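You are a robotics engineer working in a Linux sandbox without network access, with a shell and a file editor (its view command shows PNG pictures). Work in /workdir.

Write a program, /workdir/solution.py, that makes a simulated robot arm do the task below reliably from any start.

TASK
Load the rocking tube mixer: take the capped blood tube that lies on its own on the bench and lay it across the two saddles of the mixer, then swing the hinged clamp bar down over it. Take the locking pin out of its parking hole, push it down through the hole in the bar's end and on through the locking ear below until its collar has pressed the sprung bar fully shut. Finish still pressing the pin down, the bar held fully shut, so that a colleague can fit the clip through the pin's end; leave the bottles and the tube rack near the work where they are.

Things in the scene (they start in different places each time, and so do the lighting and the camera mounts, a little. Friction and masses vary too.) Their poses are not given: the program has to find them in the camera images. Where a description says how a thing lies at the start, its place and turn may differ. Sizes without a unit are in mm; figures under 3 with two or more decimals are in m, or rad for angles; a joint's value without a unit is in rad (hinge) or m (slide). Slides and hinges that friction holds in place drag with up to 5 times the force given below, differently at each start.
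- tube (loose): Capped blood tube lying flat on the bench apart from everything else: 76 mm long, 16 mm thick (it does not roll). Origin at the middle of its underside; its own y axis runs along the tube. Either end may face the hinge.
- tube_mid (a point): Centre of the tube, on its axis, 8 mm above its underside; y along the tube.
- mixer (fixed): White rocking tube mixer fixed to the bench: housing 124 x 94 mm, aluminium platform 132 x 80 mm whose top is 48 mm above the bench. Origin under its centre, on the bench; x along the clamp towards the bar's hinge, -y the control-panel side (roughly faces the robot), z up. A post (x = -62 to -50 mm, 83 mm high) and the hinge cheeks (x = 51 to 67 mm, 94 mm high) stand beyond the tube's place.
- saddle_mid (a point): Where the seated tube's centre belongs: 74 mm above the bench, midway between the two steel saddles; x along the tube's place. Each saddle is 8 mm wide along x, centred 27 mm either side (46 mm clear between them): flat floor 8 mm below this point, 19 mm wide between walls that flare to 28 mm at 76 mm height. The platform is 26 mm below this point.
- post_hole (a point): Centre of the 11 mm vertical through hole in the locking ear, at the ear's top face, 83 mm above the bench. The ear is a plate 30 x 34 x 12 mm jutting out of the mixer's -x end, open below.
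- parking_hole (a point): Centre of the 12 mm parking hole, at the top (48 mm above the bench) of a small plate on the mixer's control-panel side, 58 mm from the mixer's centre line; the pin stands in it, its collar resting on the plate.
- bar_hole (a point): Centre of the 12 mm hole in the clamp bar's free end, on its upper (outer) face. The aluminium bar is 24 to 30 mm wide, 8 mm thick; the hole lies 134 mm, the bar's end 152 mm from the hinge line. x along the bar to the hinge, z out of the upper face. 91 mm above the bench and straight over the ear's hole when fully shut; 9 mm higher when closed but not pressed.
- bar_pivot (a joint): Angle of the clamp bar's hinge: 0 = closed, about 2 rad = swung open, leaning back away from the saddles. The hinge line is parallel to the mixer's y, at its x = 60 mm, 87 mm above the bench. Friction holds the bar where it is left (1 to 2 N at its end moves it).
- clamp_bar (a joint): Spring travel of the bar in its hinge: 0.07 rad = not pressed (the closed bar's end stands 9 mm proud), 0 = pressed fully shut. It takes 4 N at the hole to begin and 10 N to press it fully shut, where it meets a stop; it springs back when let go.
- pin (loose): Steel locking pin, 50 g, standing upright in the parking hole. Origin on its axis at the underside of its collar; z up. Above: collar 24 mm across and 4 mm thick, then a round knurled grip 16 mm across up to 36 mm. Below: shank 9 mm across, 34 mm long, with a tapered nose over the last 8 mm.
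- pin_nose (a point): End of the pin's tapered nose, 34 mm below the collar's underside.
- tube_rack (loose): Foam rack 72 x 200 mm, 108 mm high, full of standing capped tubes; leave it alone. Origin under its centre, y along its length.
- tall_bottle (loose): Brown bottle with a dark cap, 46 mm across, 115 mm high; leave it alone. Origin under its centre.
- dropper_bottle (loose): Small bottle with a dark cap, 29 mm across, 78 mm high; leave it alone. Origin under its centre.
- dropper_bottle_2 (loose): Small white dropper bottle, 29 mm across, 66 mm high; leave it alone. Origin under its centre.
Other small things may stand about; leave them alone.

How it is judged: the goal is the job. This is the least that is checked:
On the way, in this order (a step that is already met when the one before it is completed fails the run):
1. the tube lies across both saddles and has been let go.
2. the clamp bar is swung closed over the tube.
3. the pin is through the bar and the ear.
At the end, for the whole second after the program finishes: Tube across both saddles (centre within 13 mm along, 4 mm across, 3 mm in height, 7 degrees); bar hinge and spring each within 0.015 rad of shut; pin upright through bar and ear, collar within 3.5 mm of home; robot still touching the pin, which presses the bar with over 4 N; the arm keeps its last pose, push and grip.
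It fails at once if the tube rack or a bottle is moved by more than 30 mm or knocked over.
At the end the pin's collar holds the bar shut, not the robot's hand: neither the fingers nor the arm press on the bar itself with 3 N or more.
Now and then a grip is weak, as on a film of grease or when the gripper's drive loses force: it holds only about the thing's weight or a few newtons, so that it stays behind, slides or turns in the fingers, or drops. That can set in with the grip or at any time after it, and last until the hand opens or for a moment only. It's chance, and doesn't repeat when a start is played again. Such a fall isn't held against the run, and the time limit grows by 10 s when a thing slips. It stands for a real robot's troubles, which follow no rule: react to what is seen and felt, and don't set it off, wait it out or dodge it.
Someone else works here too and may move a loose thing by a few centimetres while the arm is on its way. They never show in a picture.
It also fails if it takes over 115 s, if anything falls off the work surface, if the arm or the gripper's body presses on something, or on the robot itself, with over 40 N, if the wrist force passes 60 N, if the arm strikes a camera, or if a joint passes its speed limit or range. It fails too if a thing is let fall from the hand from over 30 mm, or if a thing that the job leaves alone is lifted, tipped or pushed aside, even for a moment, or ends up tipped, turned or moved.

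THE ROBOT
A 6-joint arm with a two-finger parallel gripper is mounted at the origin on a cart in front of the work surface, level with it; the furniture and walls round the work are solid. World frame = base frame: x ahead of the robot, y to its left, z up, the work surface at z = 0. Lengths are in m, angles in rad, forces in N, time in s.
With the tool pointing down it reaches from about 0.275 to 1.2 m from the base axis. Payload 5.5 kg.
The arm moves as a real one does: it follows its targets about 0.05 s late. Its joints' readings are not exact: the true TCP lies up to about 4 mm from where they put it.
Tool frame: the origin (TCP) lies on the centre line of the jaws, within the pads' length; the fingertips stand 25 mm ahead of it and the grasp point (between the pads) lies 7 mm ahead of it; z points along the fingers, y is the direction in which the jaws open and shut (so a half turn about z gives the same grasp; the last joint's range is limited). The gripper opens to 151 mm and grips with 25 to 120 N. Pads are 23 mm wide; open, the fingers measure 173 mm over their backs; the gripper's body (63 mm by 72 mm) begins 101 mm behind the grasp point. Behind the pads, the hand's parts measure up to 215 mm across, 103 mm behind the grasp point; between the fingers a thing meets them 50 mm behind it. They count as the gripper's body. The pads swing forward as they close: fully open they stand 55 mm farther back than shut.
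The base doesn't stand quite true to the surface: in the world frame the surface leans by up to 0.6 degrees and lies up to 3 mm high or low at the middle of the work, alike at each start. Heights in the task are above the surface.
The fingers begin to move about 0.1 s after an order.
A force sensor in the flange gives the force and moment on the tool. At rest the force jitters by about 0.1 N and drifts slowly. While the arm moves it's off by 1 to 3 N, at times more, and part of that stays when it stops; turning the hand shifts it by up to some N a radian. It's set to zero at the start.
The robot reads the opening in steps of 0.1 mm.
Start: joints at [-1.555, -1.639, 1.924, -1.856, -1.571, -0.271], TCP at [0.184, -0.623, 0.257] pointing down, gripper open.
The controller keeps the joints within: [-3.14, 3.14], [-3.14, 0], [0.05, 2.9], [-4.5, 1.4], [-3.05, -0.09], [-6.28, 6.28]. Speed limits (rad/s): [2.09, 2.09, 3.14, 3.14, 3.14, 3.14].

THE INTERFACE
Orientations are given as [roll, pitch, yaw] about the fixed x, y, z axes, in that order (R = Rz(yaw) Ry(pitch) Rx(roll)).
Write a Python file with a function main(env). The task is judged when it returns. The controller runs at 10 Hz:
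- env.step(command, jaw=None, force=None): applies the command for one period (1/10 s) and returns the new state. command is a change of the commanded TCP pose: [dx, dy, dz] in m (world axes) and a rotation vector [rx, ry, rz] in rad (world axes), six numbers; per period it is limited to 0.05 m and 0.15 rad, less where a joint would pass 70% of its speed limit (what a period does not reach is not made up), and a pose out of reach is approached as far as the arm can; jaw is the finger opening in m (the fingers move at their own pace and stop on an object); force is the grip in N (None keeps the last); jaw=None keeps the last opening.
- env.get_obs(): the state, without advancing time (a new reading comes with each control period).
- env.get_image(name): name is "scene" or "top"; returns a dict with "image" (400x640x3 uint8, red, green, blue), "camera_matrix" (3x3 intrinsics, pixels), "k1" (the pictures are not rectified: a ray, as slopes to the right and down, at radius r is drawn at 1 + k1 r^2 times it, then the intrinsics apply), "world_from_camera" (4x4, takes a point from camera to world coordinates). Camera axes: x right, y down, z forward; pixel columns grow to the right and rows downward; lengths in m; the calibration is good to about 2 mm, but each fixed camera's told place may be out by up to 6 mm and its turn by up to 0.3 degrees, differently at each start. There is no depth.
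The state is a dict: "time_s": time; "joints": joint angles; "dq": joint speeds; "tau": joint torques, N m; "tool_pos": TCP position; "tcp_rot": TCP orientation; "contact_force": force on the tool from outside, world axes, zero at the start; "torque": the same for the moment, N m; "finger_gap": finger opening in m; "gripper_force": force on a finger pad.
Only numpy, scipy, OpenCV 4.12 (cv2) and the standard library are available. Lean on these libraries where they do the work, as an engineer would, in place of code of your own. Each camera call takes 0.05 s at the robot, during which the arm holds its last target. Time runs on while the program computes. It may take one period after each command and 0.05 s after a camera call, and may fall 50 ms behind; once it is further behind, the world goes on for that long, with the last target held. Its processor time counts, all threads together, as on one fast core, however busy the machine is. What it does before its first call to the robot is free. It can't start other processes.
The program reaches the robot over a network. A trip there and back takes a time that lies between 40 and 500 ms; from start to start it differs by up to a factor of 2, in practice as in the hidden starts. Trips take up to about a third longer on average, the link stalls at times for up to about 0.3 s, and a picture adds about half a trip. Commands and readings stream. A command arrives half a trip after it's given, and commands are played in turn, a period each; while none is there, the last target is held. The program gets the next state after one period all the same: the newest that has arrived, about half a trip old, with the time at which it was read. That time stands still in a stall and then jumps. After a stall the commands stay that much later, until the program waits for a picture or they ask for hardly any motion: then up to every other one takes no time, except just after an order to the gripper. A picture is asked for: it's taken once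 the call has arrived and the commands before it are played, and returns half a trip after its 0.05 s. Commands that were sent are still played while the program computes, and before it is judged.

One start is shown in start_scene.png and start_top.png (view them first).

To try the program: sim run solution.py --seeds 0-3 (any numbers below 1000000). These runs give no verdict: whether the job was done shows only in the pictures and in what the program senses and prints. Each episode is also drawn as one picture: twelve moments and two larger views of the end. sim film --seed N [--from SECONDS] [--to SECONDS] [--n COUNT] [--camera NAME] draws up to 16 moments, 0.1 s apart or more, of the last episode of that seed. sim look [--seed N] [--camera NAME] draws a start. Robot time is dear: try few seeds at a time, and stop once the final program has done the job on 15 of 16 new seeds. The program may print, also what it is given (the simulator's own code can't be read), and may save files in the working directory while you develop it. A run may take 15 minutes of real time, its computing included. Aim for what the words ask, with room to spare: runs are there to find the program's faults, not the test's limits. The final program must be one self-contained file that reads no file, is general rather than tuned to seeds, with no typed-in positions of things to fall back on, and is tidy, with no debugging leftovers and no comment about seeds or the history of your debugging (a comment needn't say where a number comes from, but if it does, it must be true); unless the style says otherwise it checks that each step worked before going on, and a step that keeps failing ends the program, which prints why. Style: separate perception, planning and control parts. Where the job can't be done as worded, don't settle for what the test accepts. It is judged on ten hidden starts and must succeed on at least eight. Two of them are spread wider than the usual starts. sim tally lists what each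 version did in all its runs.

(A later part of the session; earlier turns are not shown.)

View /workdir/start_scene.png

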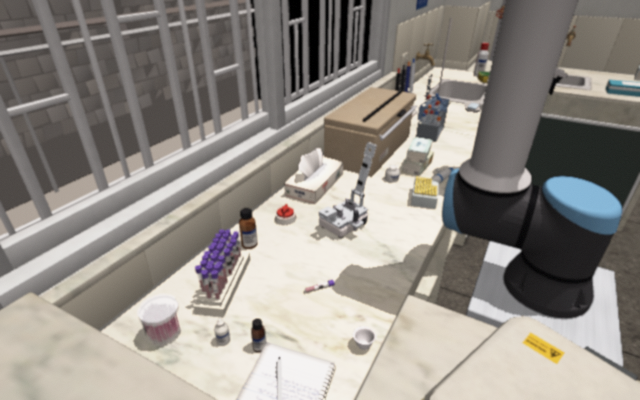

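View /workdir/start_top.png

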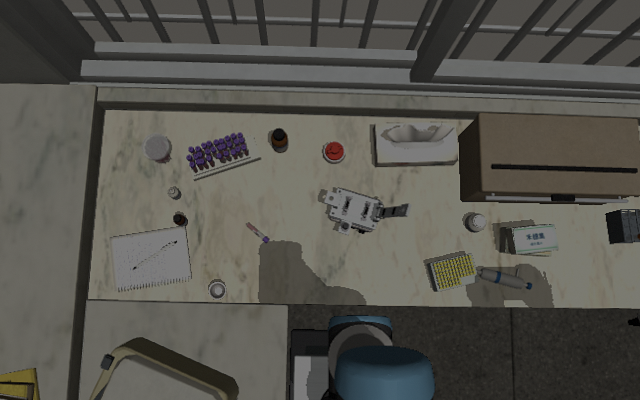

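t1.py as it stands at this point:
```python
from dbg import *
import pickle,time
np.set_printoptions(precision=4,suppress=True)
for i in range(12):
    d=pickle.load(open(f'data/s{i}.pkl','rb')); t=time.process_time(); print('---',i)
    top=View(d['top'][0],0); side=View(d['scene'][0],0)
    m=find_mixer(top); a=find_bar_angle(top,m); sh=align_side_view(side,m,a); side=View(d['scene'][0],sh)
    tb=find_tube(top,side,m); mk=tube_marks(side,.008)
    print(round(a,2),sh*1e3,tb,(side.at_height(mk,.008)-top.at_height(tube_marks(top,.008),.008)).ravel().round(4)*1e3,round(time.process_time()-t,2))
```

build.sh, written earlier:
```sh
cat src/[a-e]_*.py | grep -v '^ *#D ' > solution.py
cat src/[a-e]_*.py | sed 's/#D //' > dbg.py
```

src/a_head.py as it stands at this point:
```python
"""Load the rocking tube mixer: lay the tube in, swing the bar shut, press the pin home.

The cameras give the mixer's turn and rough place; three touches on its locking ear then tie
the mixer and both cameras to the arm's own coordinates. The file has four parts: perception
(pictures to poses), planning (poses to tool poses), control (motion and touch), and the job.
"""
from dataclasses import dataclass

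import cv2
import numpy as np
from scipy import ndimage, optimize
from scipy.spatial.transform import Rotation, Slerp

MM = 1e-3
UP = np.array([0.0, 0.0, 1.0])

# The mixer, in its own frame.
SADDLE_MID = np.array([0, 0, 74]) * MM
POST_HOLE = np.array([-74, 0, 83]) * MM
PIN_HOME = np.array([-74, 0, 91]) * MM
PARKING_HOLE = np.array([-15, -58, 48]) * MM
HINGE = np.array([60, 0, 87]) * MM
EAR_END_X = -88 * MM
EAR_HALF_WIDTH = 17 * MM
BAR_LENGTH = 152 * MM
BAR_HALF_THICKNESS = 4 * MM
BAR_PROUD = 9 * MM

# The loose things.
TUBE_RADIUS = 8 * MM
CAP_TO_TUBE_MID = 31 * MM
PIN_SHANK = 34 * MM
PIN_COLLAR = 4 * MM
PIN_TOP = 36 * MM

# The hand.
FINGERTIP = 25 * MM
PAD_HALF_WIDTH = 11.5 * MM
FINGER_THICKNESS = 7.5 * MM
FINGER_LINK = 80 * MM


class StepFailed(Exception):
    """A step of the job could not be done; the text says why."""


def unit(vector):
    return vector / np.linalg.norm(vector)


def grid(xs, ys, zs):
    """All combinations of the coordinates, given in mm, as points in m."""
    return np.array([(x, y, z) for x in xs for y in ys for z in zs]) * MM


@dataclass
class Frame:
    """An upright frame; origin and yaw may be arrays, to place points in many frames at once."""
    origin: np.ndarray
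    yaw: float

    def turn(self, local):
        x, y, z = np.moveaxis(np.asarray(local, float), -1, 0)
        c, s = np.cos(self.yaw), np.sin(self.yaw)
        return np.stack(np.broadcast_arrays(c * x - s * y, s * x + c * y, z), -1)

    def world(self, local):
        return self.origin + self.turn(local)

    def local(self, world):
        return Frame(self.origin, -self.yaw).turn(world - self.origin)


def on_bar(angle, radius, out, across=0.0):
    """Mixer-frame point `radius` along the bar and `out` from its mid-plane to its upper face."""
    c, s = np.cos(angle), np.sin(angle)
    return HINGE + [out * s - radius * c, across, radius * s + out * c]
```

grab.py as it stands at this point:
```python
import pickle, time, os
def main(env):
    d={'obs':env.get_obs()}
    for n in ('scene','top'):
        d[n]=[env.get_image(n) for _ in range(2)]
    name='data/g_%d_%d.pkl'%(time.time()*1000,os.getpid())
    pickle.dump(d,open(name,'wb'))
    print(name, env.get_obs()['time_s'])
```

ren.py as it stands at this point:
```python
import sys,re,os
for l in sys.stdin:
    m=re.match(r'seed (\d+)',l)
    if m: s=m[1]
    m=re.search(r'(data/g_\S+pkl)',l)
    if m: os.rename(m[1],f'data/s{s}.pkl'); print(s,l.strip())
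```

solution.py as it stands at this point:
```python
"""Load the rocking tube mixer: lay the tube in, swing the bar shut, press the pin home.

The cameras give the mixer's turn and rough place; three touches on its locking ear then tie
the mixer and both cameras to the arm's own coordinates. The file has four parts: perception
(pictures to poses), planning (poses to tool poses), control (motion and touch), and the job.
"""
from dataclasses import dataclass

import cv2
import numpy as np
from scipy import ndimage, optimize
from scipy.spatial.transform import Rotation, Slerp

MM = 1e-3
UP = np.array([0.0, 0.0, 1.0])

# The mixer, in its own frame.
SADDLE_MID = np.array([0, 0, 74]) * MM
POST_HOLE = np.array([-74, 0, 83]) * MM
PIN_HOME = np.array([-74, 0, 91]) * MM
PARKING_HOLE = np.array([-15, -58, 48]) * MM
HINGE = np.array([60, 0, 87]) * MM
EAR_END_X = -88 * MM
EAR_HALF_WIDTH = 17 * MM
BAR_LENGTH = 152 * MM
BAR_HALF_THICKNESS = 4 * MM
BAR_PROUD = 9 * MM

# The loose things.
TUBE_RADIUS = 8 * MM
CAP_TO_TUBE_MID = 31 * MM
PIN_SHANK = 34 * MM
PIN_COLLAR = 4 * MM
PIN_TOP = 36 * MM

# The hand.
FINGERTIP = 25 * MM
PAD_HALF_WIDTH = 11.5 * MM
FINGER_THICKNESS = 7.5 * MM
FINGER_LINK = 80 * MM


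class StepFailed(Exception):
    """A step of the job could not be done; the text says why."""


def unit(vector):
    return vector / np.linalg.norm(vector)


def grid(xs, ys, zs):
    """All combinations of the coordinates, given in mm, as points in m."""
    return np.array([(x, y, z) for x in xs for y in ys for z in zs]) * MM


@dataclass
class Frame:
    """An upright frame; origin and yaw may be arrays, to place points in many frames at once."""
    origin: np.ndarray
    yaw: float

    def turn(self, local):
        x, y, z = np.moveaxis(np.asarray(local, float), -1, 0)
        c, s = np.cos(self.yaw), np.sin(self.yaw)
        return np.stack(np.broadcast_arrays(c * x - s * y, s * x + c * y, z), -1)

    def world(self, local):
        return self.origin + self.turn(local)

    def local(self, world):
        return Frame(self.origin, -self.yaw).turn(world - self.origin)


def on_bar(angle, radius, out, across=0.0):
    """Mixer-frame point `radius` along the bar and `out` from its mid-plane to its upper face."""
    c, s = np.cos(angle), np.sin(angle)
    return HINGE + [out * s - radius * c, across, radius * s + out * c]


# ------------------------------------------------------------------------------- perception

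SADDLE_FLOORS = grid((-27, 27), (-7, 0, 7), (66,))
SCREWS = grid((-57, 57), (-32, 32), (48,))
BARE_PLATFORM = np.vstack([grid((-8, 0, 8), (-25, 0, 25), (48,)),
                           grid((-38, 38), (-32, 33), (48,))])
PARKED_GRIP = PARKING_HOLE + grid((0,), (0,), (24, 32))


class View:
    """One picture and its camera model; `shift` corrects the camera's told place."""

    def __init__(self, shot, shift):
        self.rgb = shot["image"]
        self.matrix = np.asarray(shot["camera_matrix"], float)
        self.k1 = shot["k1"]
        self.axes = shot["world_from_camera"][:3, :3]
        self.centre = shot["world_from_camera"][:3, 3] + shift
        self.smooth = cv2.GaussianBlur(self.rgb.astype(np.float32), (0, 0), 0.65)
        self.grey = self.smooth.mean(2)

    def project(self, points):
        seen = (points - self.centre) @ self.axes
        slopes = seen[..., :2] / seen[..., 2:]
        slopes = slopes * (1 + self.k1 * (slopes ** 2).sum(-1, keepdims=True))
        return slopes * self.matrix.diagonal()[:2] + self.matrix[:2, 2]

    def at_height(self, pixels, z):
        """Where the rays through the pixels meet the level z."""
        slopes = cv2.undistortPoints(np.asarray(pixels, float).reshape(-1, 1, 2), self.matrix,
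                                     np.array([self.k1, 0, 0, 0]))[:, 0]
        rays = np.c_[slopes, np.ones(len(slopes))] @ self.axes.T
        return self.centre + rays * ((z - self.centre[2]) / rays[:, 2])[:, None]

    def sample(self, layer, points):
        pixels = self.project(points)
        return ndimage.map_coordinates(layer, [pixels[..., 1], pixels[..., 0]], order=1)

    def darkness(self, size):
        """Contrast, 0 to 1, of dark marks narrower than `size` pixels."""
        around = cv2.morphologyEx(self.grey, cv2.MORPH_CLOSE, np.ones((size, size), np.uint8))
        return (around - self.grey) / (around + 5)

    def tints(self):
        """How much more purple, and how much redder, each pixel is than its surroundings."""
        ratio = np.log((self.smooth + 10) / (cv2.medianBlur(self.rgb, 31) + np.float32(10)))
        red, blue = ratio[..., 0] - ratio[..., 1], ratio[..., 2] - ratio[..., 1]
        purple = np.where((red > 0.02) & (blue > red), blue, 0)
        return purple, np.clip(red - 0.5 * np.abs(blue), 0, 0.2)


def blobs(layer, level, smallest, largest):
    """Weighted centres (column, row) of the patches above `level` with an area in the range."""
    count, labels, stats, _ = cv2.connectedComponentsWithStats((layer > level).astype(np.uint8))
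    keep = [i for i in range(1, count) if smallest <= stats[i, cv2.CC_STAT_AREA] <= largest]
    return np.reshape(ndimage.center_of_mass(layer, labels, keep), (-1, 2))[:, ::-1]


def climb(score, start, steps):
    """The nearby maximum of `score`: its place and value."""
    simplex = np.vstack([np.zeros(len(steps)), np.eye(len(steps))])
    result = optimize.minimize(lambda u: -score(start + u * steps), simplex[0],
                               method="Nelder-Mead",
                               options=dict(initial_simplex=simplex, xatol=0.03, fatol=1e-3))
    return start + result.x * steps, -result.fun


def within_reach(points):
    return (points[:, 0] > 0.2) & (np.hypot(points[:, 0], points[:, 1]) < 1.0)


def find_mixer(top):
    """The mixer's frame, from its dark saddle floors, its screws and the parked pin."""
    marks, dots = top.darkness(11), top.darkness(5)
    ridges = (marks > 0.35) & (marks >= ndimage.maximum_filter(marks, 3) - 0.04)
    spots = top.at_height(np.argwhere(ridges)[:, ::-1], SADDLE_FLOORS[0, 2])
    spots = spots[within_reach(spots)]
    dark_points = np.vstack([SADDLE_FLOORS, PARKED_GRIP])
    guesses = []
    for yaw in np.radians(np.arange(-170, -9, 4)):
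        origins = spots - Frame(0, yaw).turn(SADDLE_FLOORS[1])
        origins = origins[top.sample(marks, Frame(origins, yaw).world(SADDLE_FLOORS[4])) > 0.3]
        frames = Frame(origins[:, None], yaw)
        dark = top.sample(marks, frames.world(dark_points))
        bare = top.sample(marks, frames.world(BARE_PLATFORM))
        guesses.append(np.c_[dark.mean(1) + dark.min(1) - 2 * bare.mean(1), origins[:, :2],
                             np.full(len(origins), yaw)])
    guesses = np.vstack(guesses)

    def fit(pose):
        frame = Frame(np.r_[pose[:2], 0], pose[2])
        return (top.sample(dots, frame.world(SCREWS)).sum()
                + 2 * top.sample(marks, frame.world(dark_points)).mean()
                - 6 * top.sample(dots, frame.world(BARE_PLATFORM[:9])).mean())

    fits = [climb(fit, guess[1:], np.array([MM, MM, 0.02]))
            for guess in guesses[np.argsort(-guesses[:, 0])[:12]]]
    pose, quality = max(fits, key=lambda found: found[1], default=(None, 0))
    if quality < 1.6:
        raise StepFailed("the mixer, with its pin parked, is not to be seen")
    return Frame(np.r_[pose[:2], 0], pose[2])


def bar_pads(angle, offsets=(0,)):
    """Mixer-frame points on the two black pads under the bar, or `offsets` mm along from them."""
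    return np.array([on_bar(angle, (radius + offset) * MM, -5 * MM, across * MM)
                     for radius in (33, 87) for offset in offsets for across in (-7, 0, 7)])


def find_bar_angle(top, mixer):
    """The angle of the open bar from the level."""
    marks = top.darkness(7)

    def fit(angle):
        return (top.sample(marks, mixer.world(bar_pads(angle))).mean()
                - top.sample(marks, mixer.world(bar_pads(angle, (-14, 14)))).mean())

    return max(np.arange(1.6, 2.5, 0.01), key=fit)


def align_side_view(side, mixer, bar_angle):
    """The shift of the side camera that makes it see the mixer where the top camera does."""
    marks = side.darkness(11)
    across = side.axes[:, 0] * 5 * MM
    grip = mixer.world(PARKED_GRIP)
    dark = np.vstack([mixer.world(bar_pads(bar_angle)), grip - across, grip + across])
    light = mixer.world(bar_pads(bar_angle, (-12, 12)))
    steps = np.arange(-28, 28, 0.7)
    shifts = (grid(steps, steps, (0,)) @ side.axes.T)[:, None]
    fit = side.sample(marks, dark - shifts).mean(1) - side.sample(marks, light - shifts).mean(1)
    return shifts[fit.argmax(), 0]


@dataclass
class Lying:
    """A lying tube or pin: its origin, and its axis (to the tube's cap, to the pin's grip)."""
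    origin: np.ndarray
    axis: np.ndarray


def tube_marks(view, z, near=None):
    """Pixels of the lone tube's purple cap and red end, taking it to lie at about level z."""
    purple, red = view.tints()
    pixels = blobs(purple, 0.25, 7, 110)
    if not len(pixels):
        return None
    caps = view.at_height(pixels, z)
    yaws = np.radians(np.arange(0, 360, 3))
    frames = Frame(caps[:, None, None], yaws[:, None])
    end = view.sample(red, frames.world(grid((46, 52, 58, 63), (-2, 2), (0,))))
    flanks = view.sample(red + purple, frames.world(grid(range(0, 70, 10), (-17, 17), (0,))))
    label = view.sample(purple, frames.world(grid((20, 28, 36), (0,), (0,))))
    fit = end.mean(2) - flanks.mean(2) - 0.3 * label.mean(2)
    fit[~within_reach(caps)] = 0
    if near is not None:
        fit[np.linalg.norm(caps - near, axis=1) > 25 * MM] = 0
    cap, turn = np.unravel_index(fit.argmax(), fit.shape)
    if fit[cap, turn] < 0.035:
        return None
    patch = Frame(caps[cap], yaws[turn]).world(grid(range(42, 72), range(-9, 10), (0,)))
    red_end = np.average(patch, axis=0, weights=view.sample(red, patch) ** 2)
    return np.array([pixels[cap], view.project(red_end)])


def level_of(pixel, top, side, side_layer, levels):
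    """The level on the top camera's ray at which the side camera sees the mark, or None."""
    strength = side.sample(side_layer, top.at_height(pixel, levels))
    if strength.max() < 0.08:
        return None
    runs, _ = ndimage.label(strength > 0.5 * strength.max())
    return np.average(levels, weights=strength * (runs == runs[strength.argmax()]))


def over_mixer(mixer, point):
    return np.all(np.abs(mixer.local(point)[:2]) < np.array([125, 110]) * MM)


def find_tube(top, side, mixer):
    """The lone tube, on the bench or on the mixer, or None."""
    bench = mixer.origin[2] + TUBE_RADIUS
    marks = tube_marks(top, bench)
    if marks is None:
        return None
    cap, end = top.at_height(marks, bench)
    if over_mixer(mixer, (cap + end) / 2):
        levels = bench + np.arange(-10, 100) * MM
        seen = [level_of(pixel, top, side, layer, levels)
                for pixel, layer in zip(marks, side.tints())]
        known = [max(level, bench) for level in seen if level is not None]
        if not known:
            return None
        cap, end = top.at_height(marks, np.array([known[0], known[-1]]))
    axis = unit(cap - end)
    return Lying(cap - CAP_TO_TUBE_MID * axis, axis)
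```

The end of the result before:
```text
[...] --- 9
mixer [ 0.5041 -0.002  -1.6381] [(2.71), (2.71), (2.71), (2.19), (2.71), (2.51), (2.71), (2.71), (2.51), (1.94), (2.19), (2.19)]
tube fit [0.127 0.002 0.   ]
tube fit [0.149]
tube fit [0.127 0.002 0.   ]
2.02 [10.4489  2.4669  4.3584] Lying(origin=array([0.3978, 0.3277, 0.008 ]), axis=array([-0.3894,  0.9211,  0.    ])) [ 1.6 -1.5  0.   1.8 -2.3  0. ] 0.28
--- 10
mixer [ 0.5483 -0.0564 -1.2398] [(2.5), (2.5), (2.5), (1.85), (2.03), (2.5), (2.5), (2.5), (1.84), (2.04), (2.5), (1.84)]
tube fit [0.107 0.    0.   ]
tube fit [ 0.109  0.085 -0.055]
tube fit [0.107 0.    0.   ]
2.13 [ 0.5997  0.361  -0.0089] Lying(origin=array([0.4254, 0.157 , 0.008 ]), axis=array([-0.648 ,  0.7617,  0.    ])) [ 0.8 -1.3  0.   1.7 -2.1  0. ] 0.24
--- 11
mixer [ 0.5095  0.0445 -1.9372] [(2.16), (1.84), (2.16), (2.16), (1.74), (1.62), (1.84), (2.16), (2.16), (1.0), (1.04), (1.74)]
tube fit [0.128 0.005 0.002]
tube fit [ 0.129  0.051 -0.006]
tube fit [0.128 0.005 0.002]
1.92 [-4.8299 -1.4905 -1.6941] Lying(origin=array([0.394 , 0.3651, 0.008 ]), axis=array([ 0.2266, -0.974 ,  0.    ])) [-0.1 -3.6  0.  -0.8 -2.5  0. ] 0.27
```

```bash
cd /workdir; python3 - <<'E'
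s=open('src/b_perc.py').read()
a=s.index('    def fit(pose):'); b=s.index('def bar_pads')
s=s[:a]+'''    if not len(guesses) or guesses[:, 0].max() < 0.7:
        raise StepFailed("the mixer, with its pin parked, is not to be seen")
    pose = guesses[guesses[:, 0].argmax(), 1:]
    steps = np.arange(-6, 7)
    for scale in (1.0, 0.15):
        poses = pose + grid(steps, steps, np.arange(-12, 13) * 15) * scale
        frames = Frame((poses * [1, 1, 0])[:, None], poses[:, 2:])
        screws = top.sample(dots, frames.world(SCREWS))
        edge = (top.sample(top.grey, frames.world(PLATFORM_EDGE - [0, 2 * MM, 0]))
                / top.sample(top.grey + 1, frames.world(PLATFORM_EDGE + [0, 2 * MM, 0])))
        fit = (np.sqrt(screws).sum(1) + top.sample(marks, frames.world(dark_points)).mean(1)
               - 2 * edge.mean(1))
        pose = poses[fit.argmax()]
    #D print('mixer', pose, guesses[:,0].max(), screws[fit.argmax()], edge[fit.argmax()].mean())
    if np.median(screws[fit.argmax()]) < 0.06:
        raise StepFailed("what looked like the mixer has no platform screws")
    return Frame(pose * [1, 1, 0], pose[2])


'''+s[b:]
s=s.replace("    guesses = np.vstack(guesses)\n\n","    guesses = np.vstack(guesses)\n")
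a=s.index('def climb'); b=s.index('def within_reach'); s=s[:a]+s[b:]
s=s.replace("marks, dots = top.darkness(11), top.darkness(5)","marks, dots = top.darkness(11), top.dots()")
s=s.replace('''    def tints(self)''','''    def dots(self):
        """Contrast of small round dark marks; lines and edges give none."""
        logs = np.log(self.grey + 5)
        xx, yy, xy = (ndimage.gaussian_filter(logs, 0.9, order=order)
                      for order in ((0, 2), (2, 0), (1, 1)))
        return np.maximum(xx + yy - np.hypot(xx - yy, 2 * xy), 0)

    def tints(self)''')
s=s.replace("PARKED_GRIP =","PLATFORM_EDGE = grid(np.r_[-56:-34:3, 6:58:3], (-40,), (48,))\nPARKED_GRIP =")
a=s.index('    end = view.sample(red, frames'); b=s.index('    fit[~within')
s=s[:a]+'''    end, left, right = (view.sample(red, frames.world(grid((46, 52, 58, 63), ys, (0,)))).mean(2)
                        for ys in ((-2, 2), (-16, -12), (12, 16)))
    around = view.sample(purple, frames.world(grid((22, 28, 34), (0,), (0,))))
    fit = end - np.maximum(left, right)
    fit[(around > 0.3).mean((1, 2)) > 0.01] = 0  # caps in the rack have neighbours
'''+s[b:]
open('src/b_perc.py','w').write(s)
E
sh build.sh; python3 t1.py | sed 's/np.float..//g'
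```

```text
--- 0
mixer [ 0.5817 -0.0267 -1.8433] 1.312161922454834 [0.2508 0.188  0.2576 0.2806] 0.6492003
tube fit [0.127 0.    0.   ]
tube fit [0.114 0.069 0.045]
tube fit [0.127 0.    0.   ]
2.01 [11.5422  3.3107  3.8817] Lying(origin=array([0.5143, 0.1965, 0.008 ]), axis=array([-0.4004,  0.9163,  0.    ])) [ 4.9 -4.4  0.   3.7 -3.3  0. ] 0.27
--- 1
mixer [ 0.5736  0.1609 -1.2345] 1.1873363256454468 [0.1441 0.2223 0.0719 0.1251] 0.7103701
tube fit [0.111 0.012 0.   ]
tube fit [0.178 0.   ]
tube fit [0.111 0.012 0.   ]
1.98 [-3.407  -1.0588 -1.2171] Lying(origin=array([0.3462, 0.3502, 0.008 ]), axis=array([0.9608, 0.2772, 0.    ])) [ 2.4 -4.6  0.   3.3 -3.2  0. ] 0.23
--- 2
mixer [ 0.4797  0.0381 -1.9049] 1.1825727224349976 [0.1305 0.236  0.2801 0.1914] 0.7302021
tube fit [0.099 0.    0.   ]
tube fit [0.093 0.027 0.   ]
tube fit [0.099 0.    0.   ]
1.96 [ 6.4397 -3.0751  8.7729] Lying(origin=array([0.4764, 0.3576, 0.008 ]), axis=array([-0.9969,  0.0782,  0.    ])) [ 1.6 -3.6  0.   5.3 -2.7  0. ] 0.22
--- 3
mixer [ 0.5961  0.0449 -1.8178] 1.272997498512268 [0.1624 0.262  0.2276 0.1511] 0.74187
tube fit [0.093 0.    0.   ]
tube fit [0.159]
tube fit [0.093 0.    0.   ]
2.02 [-2.0353 -2.0566  1.195 ] Lying(origin=array([0.5015, 0.2252, 0.008 ]), axis=array([-0.1887, -0.982 ,  0.    ])) [ 2.3 -2.4  0.   1.1 -1.3  0. ] 0.21
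--- 4
mixer [ 0.5595 -0.0308 -1.8816] 1.2533916234970093 [0.1469 0.1414 0.1615 0.2274] 0.73023534
tube fit [0.19 0.   0.  ]
tube fit [0.141 0.019 0.013]
tube fit [0.19 0.   0.  ]
1.92 [-5.2262 -0.6642 -2.9165] Lying(origin=array([0.5317, 0.3239, 0.008 ]), axis=array([-0.9864,  0.1643,  0.    ])) [ 0.2 -2.5  0.   3.  -1.4  0. ] 0.2
--- 5
mixer [ 0.5532 -0.0689 -1.5656] 1.3510063886642456 [0.1656 0.137  0.142  0.0568] 0.7376076
tube fit [0.176 0.    0.   ]
tube fit [0.162 0.047 0.006]
tube fit [0.176 0.    0.   ]
2.09 [-6.1524 -1.8343 -2.5127] Lying(origin=array([0.4994, 0.2978, 0.008 ]), axis=array([-0.9303, -0.3668,  0.    ])) [-0.7 -1.7  0.   0.6 -0.1  0. ] 0.21
--- 6
mixer [ 0.5012 -0.0569 -1.2022] 1.0373671054840088 [0.1594 0.1443 0.1984 0.1364] 0.7805984
tube fit [0.177 0.01  0.   ]
tube fit [0.174 0.03  0.001]
tube fit [0.177 0.01  0.   ]
1.98 [-3.8708 -1.6257 -0.7098] Lying(origin=array([0.5929, 0.2612, 0.008 ]), axis=array([0.8618, 0.5072, 0.    ])) [ 2.3 -3.6 -0.   3.  -1.6  0. ] 0.21
--- 7
mixer [ 0.5392 -0.0628 -1.9342] 1.3480790853500366 [0.231  0.1769 0.2385 0.1313] 0.6724246
tube fit [0.156 0.058 0.031]
tube fit [0.155 0.    0.   ]
tube fit [0.156 0.058 0.031]
1.98 [7.6044 0.5757 5.5255] Lying(origin=array([0.5593, 0.2899, 0.008 ]), axis=array([-0.9893, -0.1457,  0.    ])) [ 4.  -3.   0.   4.8 -2.1  0. ] 0.21
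--- 8
mixer [ 0.5065  0.0459 -1.3546] 1.2497587203979492 [0.1624 0.3053 0.202  0.1276] 0.8049641
tube fit [0.186 0.018 0.   ]
tube fit [0.136 0.009 0.   ]
tube fit [0.186 0.018 0.   ]
1.97 [-5.7563 -1.3247 -2.953 ] Lying(origin=array([0.399 , 0.2135, 0.008 ]), axis=array([-0.3586,  0.9335,  0.    ])) [ 0.6 -2.6  0.   0.5 -1.   0. ] 0.2
--- 9
mixer [ 0.504  -0.002  -1.6406] 1.2975375652313232 [0.1428 0.3016 0.2558 0.1214] 0.6191033
tube fit [0.134 0.    0.   ]
tube fit [0.149]
tube fit [0.134 0.    0.   ]
2.01 [10.4489  2.4669  4.3584] Lying(origin=array([0.3978, 0.3277, 0.008 ]), axis=array([-0.3894,  0.9211,  0.    ])) [ 1.6 -1.5  0.   1.8 -2.3  0. ] 0.23
--- 10
mixer [ 0.5486 -0.0565 -1.2338] 1.207404613494873 [0.1554 0.2174 0.1617 0.0494] 0.7454328
tube fit [0.107 0.    0.   ]
tube fit [0.109 0.    0.   ]
tube fit [0.107 0.    0.   ]
2.13 [ 0.5997  0.361  -0.0089] Lying(origin=array([0.4254, 0.157 , 0.008 ]), axis=array([-0.648 ,  0.7617,  0.    ])) [ 0.8 -1.3  0.   1.7 -2.1  0. ] 0.2
--- 11
mixer [ 0.5102  0.0449 -1.9221] 1.061184048652649 [0.1651 0.1239 0.1416 0.1745] 0.5527486
tube fit [0.128 0.    0.   ]
tube fit [0.132 0.    0.   ]
tube fit [0.128 0.    0.   ]
1.92 [-3.4211 -1.112  -1.1269] Lying(origin=array([0.394 , 0.3651, 0.008 ]), axis=array([ 0.2266, -0.974 ,  0.    ])) [ 1.5 -3.7  0.   0.8 -2.5  0. ] 0.23
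```

```bash
cd /workdir; python3 - <<'E'
s=open('src/b_perc.py').read()
s=s.replace('def tube_marks(view, z, near=None):','def tube_marks(view, z):')
a=s.index('    around = view.sample(purple'); b=s.index('    cap, turn =')
s=s[:a]+'''    fit = end - np.maximum(left, right)
    crowd = cv2.boxFilter((purple > 0.25).astype(np.float32), -1, (25, 25), normalize=False)
    fit[(view.sample(crowd, caps) > 75) | ~within_reach(caps)] = 0  # racked caps stand in a crowd
'''+s[b:]
s+='''def tube_miss(side, tube):
    """By how many pixels the side camera misses the tube's cap, and its red end."""
    purple, red = side.tints()
    expected = side.project(tube.origin + np.outer([CAP_TO_TUBE_MID, -25 * MM], tube.axis))
    found = blobs(purple, 0.22, 5, 150), blobs(red, 0.06, 5, 150)
    return np.array([np.linalg.norm(spots - pixel, axis=1).min(initial=np.inf)
                     for spots, pixel in zip(found, expected)])


def is_seated(tube, mixer):
    offset = mixer.local(tube.origin) - SADDLE_MID
    axis = mixer.local(mixer.origin + tube.axis)
    #D print('seated?', offset*1e3, axis)
    return (np.all(np.abs(offset) < np.array([12, 4.5, 6]) * MM)
            and abs(axis[1]) < 0.12 and abs(axis[2]) < 0.17)


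'''
open('src/b_perc.py','w').write(s)
s=open('src/a_head.py').read().replace("ndimage, optimize","ndimage"); open('src/a_head.py','w').write(s)
E
cat > src/c_plan.py <<'E'
# --------------------------------------------------------------------------------- planning
# Places are those of the "tip": the point between the fingertips when the jaws are shut.

OVER_BAR = 265 * MM        # tip height that clears the upright bar
OVER_BOTTLES = 140 * MM    # tip height that clears the bottles, the rack and the shut mixer
TUBE_OPENING = 38 * MM
PIN_OPENING = 32 * MM
HELD_GAP = 16 * MM
TIP_OVER_BENCH = 1.5 * MM                 # with a lying thing in the jaws
TIP_OVER_PIN = PIN_COLLAR + 0.8 * MM      # with the upright pin in the jaws


def pad_retreat(gap):
    """How far the fingertips stand behind their shut place at this opening."""
    return FINGER_LINK - np.sqrt(FINGER_LINK ** 2 - (gap / 2) ** 2)


def at_level(point, z):
    return np.r_[point[:2], z]


def heading(axis):
    return np.arctan2(axis[1], axis[0])


def pointing_down(yaw, near=None):
    """Tool down, jaws across `yaw`; of the two such turns, the one nearer the yaw `near`."""
    if near is not None:
        yaw = near + (yaw - near + np.pi / 2) % np.pi - np.pi / 2
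    return Rotation.from_euler("xyz", [np.pi, 0, yaw])


def route(start, goal, height):
    """Waypoints that rise to `height`, cross, and come down on the goal."""
    return [at_level(start, max(height, start[2])), at_level(goal, max(height, goal[2])), goal]


def lookout(mixer, camera):
    """A place beyond the bar where the arm hides neither mixer nor tube from the top camera."""
    place = mixer.world([150 * MM, 0, OVER_BAR])
    place[1] = min(place[1], (mixer.origin[1] + camera[1]) / 2 - 150 * MM)
    return place


def bar_sweep(mixer, open_angle):
    """Waypoints that take the shut fingers down behind the open bar and push it nearly shut."""
    radius = 120 * MM
    lead = np.array([PAD_HALF_WIDTH, 0, 0])
    behind = on_bar(open_angle + 0.06, BAR_LENGTH, BAR_HALF_THICKNESS) + lead + [8 * MM, 0, 0]
    low = min(behind[2] - 14 * MM, HINGE[2] + radius)
    arc = [on_bar(angle, radius, BAR_HALF_THICKNESS) + lead
           for angle in np.linspace(np.pi / 2, 0.13, 24)]
    return mixer.world([at_level(behind, OVER_BAR), at_level(behind, low), *arc])


def hole_search():
    """Mixer-frame offsets at which to try the pin, across the bar first: it tilts that way."""
    return np.array([(0, 0, 0), (0, 5, 0), (0, -5, 0), (4, 0, 0), (-4, 0, 0),
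                     (0, 10, 0), (0, -10, 0)]) * MM


E
cat > src/d_ctrl.py <<'E'
# ---------------------------------------------------------------------------------- control

PERIOD = 0.1
STIFFNESS_DOWN = 25 / MM
STIFFNESS_SIDEWAYS = 9 / MM
# Readings come late, so near a contact the target may lead the last reading by only this much.
LEAD_DOWN = 1.0 * MM
LEAD_SIDEWAYS = 2.8 * MM
TOUCH_FORCE = 4.0
PRESS_FORCE = 20.0


class Slipped(Exception):
    """The jaws have shut on nothing: what they were to hold is gone."""


class Arm:
    """Moves the tip smoothly, feels for contacts, and watches what the jaws hold."""

    def __init__(self, env):
        self.env = env
        self.state = env.get_obs()
        self.fresh = True
        self.holding = False
        self.target, self.turn = self.tip, self.measured_turn

    @property
    def measured_turn(self):
        return Rotation.from_euler("xyz", self.state["tcp_rot"])

    @property
    def tip(self):
        return self.state["tool_pos"] + self.measured_turn.apply(FINGERTIP * UP)

    @property
    def force(self):
        return self.state["contact_force"]

    @property
    def gap(self):
        return self.state["finger_gap"]

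    def step(self, target=None, turn=None, jaw=None, grip=None):
        target = self.target if target is None else np.array(target)
        turn = self.turn if turn is None else turn
        shift = target - self.target + FINGERTIP * (self.turn.apply(UP) - turn.apply(UP))
        state = self.env.step(np.r_[shift, (turn * self.turn.inv()).as_rotvec()],
                              jaw=jaw, force=grip)
        self.fresh = state["time_s"] > self.state["time_s"]
        self.state, self.target, self.turn = state, target, turn
        #D LOG.append(np.r_[state['time_s'], target, self.tip, self.force, self.gap, state['gripper_force'], state['torque']])
        if self.holding and self.gap < 6 * MM:
            self.holding = False
            raise Slipped

    def settle(self):
        """Wait until the readings show the arm at its target."""
        for _ in range(20):
            if (np.linalg.norm(self.tip - self.target) < 0.4 * MM
                    and (self.measured_turn * self.turn.inv()).magnitude() < 0.003):
                return True
            self.step()
        return False

    def resting_force(self):
        self.settle()
        first = self.force
        self.step()
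        return (first + self.force) / 2

    def move(self, waypoints, turn=None, speed=0.4, acceleration=1.0):
        """Follow the waypoints with slightly rounded corners, turning on the longest level leg."""
        points = np.vstack([self.target, waypoints])
        legs = np.diff(points, axis=0)
        turn = self.turn if turn is None else turn
        turns = Slerp([0, 1], Rotation.concatenate([self.turn, turn]))
        turning_leg = np.linalg.norm(legs * [1, 1, 0.01], axis=1).argmax()
        lengths = np.linalg.norm(legs, axis=1) + 1e-9
        speed = min(speed, np.sqrt(acceleration * lengths.sum()))
        times = lengths / speed
        times[turning_leg] = max(times[turning_leg], (turn * self.turn.inv()).magnitude() / 1.1)
        knots = np.c_[points, np.arange(len(points)) > turning_leg]
        window = int(np.ceil(speed / acceleration / PERIOD)) + 1
        clock = np.arange(-window, times.sum() / PERIOD + window + 1) * PERIOD
        path = np.stack([np.interp(clock, np.r_[0, times.cumsum()], k) for k in knots.T], 1)
        path = np.lib.stride_tricks.sliding_window_view(path, window, axis=0).mean(2)
        for sample in path[2:-1]:
            self.step(sample[:3], turns(np.clip(sample[3], 0, 1)))

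    def go(self, waypoints, turn=None, **pace):
        """Move through free space and see that the arm arrives."""
        self.move(waypoints, turn, **pace)
        goal, turn = self.target, self.turn
        if self.settle():
            return
        #D print('NOT SETTLED', self.state)
        self.target, self.turn = self.tip, self.measured_turn
        if np.linalg.norm(self.force) < 12:
            self.move([goal], turn, speed=0.1)
            if self.settle():
                return
        raise StepFailed("the arm did not arrive where it was sent")

    def touch(self, direction, distance, lead, force=TOUCH_FORCE, zero=None):
        """Feel ahead for a contact and rest there; returns the tip's place, or None."""
        zero = self.resting_force() if zero is None else zero
        start, sent = self.target, 0.0
        for _ in range(int(12 * distance / lead) + 20):
            if (zero - self.force) @ direction > force:
                contact = self.tip
                self.step(start + direction * ((contact - start) @ direction))
                return contact
            reached = (self.tip - start) @ direction
            if reached > distance - 0.3 * MM:
                break
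            sent = min(sent + lead / 2.8, reached + lead, distance)
            self.step(start + direction * sent)
        return None

    def press(self, stops, floor, zero):
        """Go down, giving way sideways, until the push holds at PRESS_FORCE; True if it does.

        The descent slows near the tip heights in `stops` and once a push is felt.
        """
        steady = 0
        for _ in range(250):
            force, z = self.force - zero, self.tip[2]
            if z < floor:
                break
            target = self.target.copy()
            if self.fresh:
                sideways = force[:2] - np.clip(force[:2], -2.5, 2.5)
                target[:2] += np.clip(0.15 * sideways / STIFFNESS_SIDEWAYS, -0.3 * MM, 0.3 * MM)
                steady = steady + 1 if abs(force[2] - PRESS_FORCE) < 3.5 else 0
                if steady >= 5:
                    return True
            if force[2] > PRESS_FORCE - 5:
                target[2] -= self.fresh * 0.2 * (PRESS_FORCE - force[2]) / STIFFNESS_DOWN
            else:
                room = min([z - stop for stop in stops if z > stop - 1.5 * MM], default=0)
                lead = LEAD_DOWN if force[2] > 7 else np.clip(room, LEAD_DOWN, 4 * MM)
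                target[2] = max(target[2] - lead / 2.8, z - lead)
            self.step(target)
        return False

    def open(self, gap, wait=True):
        self.holding = False
        self.step(jaw=gap)
        for _ in range(20 if wait else 0):
            if abs(self.gap - gap) < 1.5 * MM:
                break
            self.step()

    def grip(self, force):
        """Shut the jaws on a thing and return its width."""
        before, gaps = self.gap, []
        self.step(jaw=0.0, grip=force)
        for _ in range(25):
            self.step()
            if self.fresh:
                gaps.append(self.gap)
            if self.gap < before - 2 * MM and len(gaps) >= 3 and np.ptp(gaps[-3:]) < 0.25 * MM:
                break
        self.holding = True
        self.step()
        return self.gap


E
cat > src/e_job.py <<'E'
# ---------------------------------------------------------------------------------- the job

TRIES = 4
#D LOG=[]; SHOTS=[]; np.set_printoptions(precision=3,suppress=True,linewidth=150)


class Job:
    def __init__(self, env):
        self.env = env
        self.arm = Arm(env)
        self.shifts = {"top": np.zeros(3), "scene": np.zeros(3)}
        self.mixer = self.bar_angle = self.lookout = None

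    def say(self, text):
        print(f"{self.arm.state['time_s']:5.1f} s  {text}")

    def view(self, name):
        #D SHOTS.append((name, self.env.get_image(name), self.shifts[name].copy(), self.arm.state['time_s'])); return View(*SHOTS[-1][1:3])
        return View(self.env.get_image(name), self.shifts[name])

    def height(self, over_bench):
        return self.mixer.origin[2] + over_bench

    def look(self):
        """Take the arm out of the way and return both views."""
        self.arm.go(route(self.arm.target, self.lookout, self.height(OVER_BAR)),
                    pointing_down(self.mixer.yaw))
        return self.view("top"), self.view("scene")

    def locate_mixer(self):
        """Find the mixer by eye, then by touch; returns the first views, corrected."""
        top, side = self.view("top"), self.view("scene")
        seen = find_mixer(top)
        self.bar_angle = find_bar_angle(top, seen)
        side_shift = align_side_view(side, seen, self.bar_angle)
        self.mixer = self.feel_ear(Frame(seen.origin - 0.5 * at_level(side_shift, 0), seen.yaw))
        correction = self.mixer.origin - seen.origin
        #D print('corr', correction*1e3, 'guess', -500*side_shift, 'bar', self.bar_angle)
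        self.shifts = {"top": correction, "scene": correction + side_shift}
        top.centre += self.shifts["top"]
        side.centre += self.shifts["scene"]
        self.lookout = lookout(self.mixer, top.centre)
        self.say("mixer located")
        return top, side

    def feel_ear(self, guess):
        """The mixer's frame from touches on the top, the end and the side of its locking ear."""
        arm, mixer = self.arm, Frame(guess.origin.copy(), guess.yaw)
        margin = 14 * MM

        def feel(spot, direction, distance, lead):
            direction = mixer.turn(direction)
            contact = arm.touch(direction, distance, lead)
            if contact is None:
                raise StepFailed("the locking ear is not where the cameras show it")
            mixer.origin += direction * ((contact - mixer.world(spot)) @ direction)

        arm.open(0.0, wait=False)
        top_spot = POST_HOLE + [4 * MM, 0, 0]
        arm.go(route(arm.target, mixer.world(top_spot + 10 * MM * UP), OVER_BAR + 20 * MM),
               pointing_down(mixer.yaw))
        feel(top_spot, -UP, 22 * MM, LEAD_DOWN)
        level = POST_HOLE[2] - 9 * MM
        end_spot = np.array([EAR_END_X - PAD_HALF_WIDTH, 0, level])
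        off_end = end_spot - [margin, 0, 0]
        arm.move([arm.target + 6 * MM * UP])
        arm.move([at_level(mixer.world(off_end), arm.target[2])])
        arm.go([mixer.world(off_end)])
        feel(end_spot, [1, 0, 0], 2 * margin, LEAD_SIDEWAYS)
        side_spot = np.array([POST_HOLE[0], -EAR_HALF_WIDTH - FINGER_THICKNESS, level])
        off_side = side_spot - [0, margin, 0]
        back = end_spot[0] - 6 * MM
        arm.go(mixer.world([[back, 0, level], [back, off_side[1], level], off_side]), speed=0.1)
        feel(side_spot, [0, 1, 0], 2 * margin, LEAD_SIDEWAYS)
        arm.move([mixer.world(side_spot - [0, 5 * MM, 0])])
        return mixer

    def load_tube(self, top, side):
        for attempt in range(TRIES + 2):
            tube = find_tube(top, side, self.mixer)
            #D print(tube)
            if tube is not None and is_seated(tube, self.mixer):
                self.say("tube lies in the saddles")
                return
            if attempt > TRIES:
                break
            try:
                if tube is None:
                    self.say("no tube in sight")
                elif self.pick_tube(tube, side):
                    self.place_tube(tube)
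            except Slipped:
                self.say("the tube is not in the jaws")
                self.arm.open(TUBE_OPENING)
            top, side = self.look()
        raise StepFailed("the tube could not be laid in the saddles")

    def pick_tube(self, tube, side):
        """Grip the tube's middle; False if it has moved or is gripped badly."""
        arm = self.arm
        hover = tube.origin + 70 * MM * UP
        arm.move([at_level(arm.target, max(arm.target[2], self.height(OVER_BOTTLES)))])
        arm.open(TUBE_OPENING, wait=False)
        arm.go(route(arm.target, hover, arm.target[2]),
               pointing_down(heading(tube.axis), near=self.mixer.yaw))
        before, now = tube_miss(side, tube), tube_miss(self.view("scene"), tube)
        #D print('hover', before, now)
        if np.any((before < 4) & (now > before + [1.2, 3])):
            self.say("the tube has been moved")
            return False
        retreat = pad_retreat(TUBE_OPENING)
        underside = tube.origin - TUBE_RADIUS * UP
        arm.go([underside + (7 * MM - retreat) * UP], speed=0.15)
        contact = arm.touch(-UP, 14 * MM, LEAD_DOWN)
        #D print('bench', (arm.target-underside+retreat*UP)*1e3)
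        if contact is not None:
            arm.go([arm.target + (retreat + TIP_OVER_BENCH) * UP])
        width = arm.grip(40)
        #D self.say(f'gripped {width} {arm.state["gripper_force"]}')
        if abs(width - HELD_GAP) > 4 * MM:
            self.say("the tube lies askew in the jaws")
            arm.open(TUBE_OPENING)
            return False
        return True

    def place_tube(self, picked):
        arm, mixer = self.arm, self.mixer
        source = arm.target, arm.turn
        axis_in_hand = arm.turn.inv().apply(picked.axis)
        tip_to_mid = (TUBE_RADIUS - TIP_OVER_BENCH) * UP
        seat = mixer.world(SADDLE_MID) - tip_to_mid
        arm.go(route(arm.target, seat + 45 * MM * UP, self.height(OVER_BOTTLES)),
               pointing_down(mixer.yaw), speed=0.3)
        held = Lying(arm.target + tip_to_mid, arm.turn.apply(axis_in_hand))
        miss = tube_miss(self.view("scene"), held)
        #D print('in hand', miss)
        arm.go([seat + 20 * MM * UP])
        zero = arm.resting_force()
        arm.touch(-UP, 17 * MM, 3 * LEAD_DOWN, zero=zero)
        arm.touch(-UP, arm.target[2] - seat[2] + 5 * MM, LEAD_DOWN, force=8, zero=zero)
        #D self.say(f'seat {(arm.target-seat)*1e3}')
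        arm.open(PIN_OPENING)

    def close_bar(self):
        arm, mixer = self.arm, self.mixer
        shut = self.height(PIN_HOME[2])
        for _ in range(2):
            sweep = bar_sweep(mixer, self.bar_angle)
            arm.open(0.0, wait=False)
            arm.move(sweep[:1])
            arm.go(sweep[1:2], speed=0.15)
            zero = arm.resting_force()
            arm.move(sweep[2:], speed=0.08)
            pressed = arm.press([shut], shut - 4 * MM, zero)
            proud = arm.tip[2] - shut
            #D print('bar', pressed, proud*1e3, mixer.local(arm.tip)*1e3)
            arm.move([arm.target + 15 * MM * UP], speed=0.05)
            if pressed and abs(proud) < 2.5 * MM:
                self.say("bar closed")
                return
            self.bar_angle = find_bar_angle(self.look()[0], mixer)
        raise StepFailed("the bar does not close")

    def grip_upright_pin(self, collar):
        arm = self.arm
        for rise in (0, 1.5 * MM, 3 * MM):
            arm.open(PIN_OPENING)
            arm.go([collar + (TIP_OVER_PIN + rise) * UP], speed=0.12)
            width = arm.grip(60)
            #D self.say(f'pin gripped {width} {arm.state["gripper_force"]} {arm.force}')
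            if width < HELD_GAP + 3 * MM:
                return (TIP_OVER_PIN + rise) * UP
        raise StepFailed("the jaws do not shut on the pin's grip")

    def fit_pin(self):
        arm, mixer = self.arm, self.mixer
        parked = mixer.world(PARKING_HOLE)
        home = mixer.world(PIN_HOME)
        arm.open(PIN_OPENING, wait=False)
        arm.move(route(arm.target, parked + 60 * MM * UP, self.height(120 * MM)),
                 pointing_down(mixer.yaw + np.pi / 2), speed=0.2)
        hold = self.grip_upright_pin(parked)
        arm.move([arm.target + 38 * MM * UP], speed=0.06)
        clearance = 25 * MM
        for offset in hole_search():
            seat = home + hold + mixer.turn(offset)
            above = seat + (PIN_SHANK + BAR_PROUD + clearance) * UP
            arm.go(route(arm.target, above, above[2]), speed=0.2)
            stops = seat[2] + np.array([PIN_SHANK, PIN_SHANK - 2 * BAR_HALF_THICKNESS, 0])
            pressed = arm.press(stops, seat[2] - 6 * MM, arm.resting_force())
            proud = arm.tip[2] - seat[2]
            #D print('pin', pressed, proud*1e3, mixer.local(arm.tip)*1e3, arm.gap)
            if pressed and proud < 1.5 * MM:
                self.say("pin pressed home")
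                return
            clearance = 4 * MM
        raise StepFailed("the pin does not go home")


def main(env):
    cv2.setNumThreads(1)
    job = Job(env)
    try:
        job.load_tube(*job.locate_mixer())
        job.close_bar()
        job.fit_pin()
    except StepFailed as reason:
        job.say(f"stopped: {reason}")
    #D finally:
    #D     import pickle,os,time
    #D     for _ in range(10): job.arm.step()
    #D     print('end', job.arm.force, job.arm.gap); job.view('scene')
    #D     n='data/g_%d_%d.pkl'%(time.time()*1000,os.getpid()); pickle.dump((np.array(LOG),SHOTS,job.mixer.origin,job.mixer.yaw),open(n,'wb')); print(n)
E
cat > run.py <<'E'
import sys,re,os,subprocess
out=subprocess.run(['sim','run',sys.argv[2] if len(sys.argv)>2 else 'dbg.py','--seeds',sys.argv[1]],capture_output=True,text=True)
for l in (out.stdout+out.stderr).splitlines():
    m=re.match(r'seed (\d+)',l)
    if m: s=m[1]
    m=re.search(r'(data/g_\S+pkl)',l)
    if m: os.rename(m[1],f'data/r{s}.pkl')
    else: print(l)
E
sh build.sh
cp dbg.py e2.py; cat >> e2.py <<'E'
def main(env):
    job=Job(env); job.locate_mixer(); a,m=job.arm,job.mixer
    W=lambda *p:m.world(np.array(p)*MM)
    a.go([W(-74,-30,95),W(-74,36,95),W(-74,36,74)],speed=.1); print('other side',m.local(a.touch(m.turn([0,-1,0]),.02,LEAD_SIDEWAYS))*1e3)
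    a.go([W(-74,36,74),W(-74,36,95),W(-68,0,95),W(-68,0,86)],speed=.1)
    for g,y in ((0,0),(16,0),(38,16)):
        a.open(g*MM); a.go([W(-62,y,85)]); print(g,m.local(a.touch(-UP,.01,LEAD_DOWN))*1e3); a.go([a.target+.006*UP])
    a.open(0); a.go([W(-74,-36,100)],pointing_down(m.yaw+np.pi/2)); a.go([W(-74,-36,74)]); print('turned y',m.local(a.touch(m.turn([0,1,0]),.02,LEAD_SIDEWAYS))*1e3)
    a.go([W(-74,-36,74),W(-106,-36,74),W(-104,0,74)],speed=.06);print('turned x',m.local(a.touch(m.turn([1,0,0]),.02,LEAD_SIDEWAYS))*1e3)
E
python3 run.py 0 e2.py
```

```text
seed 0: ran (36.95 s, 0.17 s of it while the program computed)
  peaks (forces smoothed over 0.04 s; joint_speed as a share of its limit): {'wrist_N': 47.11, 'joint_speed': 0.41}
  printed:
    mixer [ 0.582 -0.027 -1.843] 1.3141318559646606 [0.25  0.188 0.258 0.28 ] 0.649653
    corr [-6.676  1.632  4.614] guess [-5.771 -1.655 -1.941] bar 2.0100000000000007
     13.7 s  mixer located
    other side [-73.988  30.739  74.167]
    0 [-61.996   0.16   82.923]
    16 [-62.001   0.146  82.557]
    38 [-61.999  16.092  80.45 ]
    turned y [-74.013 -26.07   73.883]
    turned x [-97.784  -0.007  73.998]
seed 0 drawn, picture: /workdir/pics/film_14_0.png
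1 run
```

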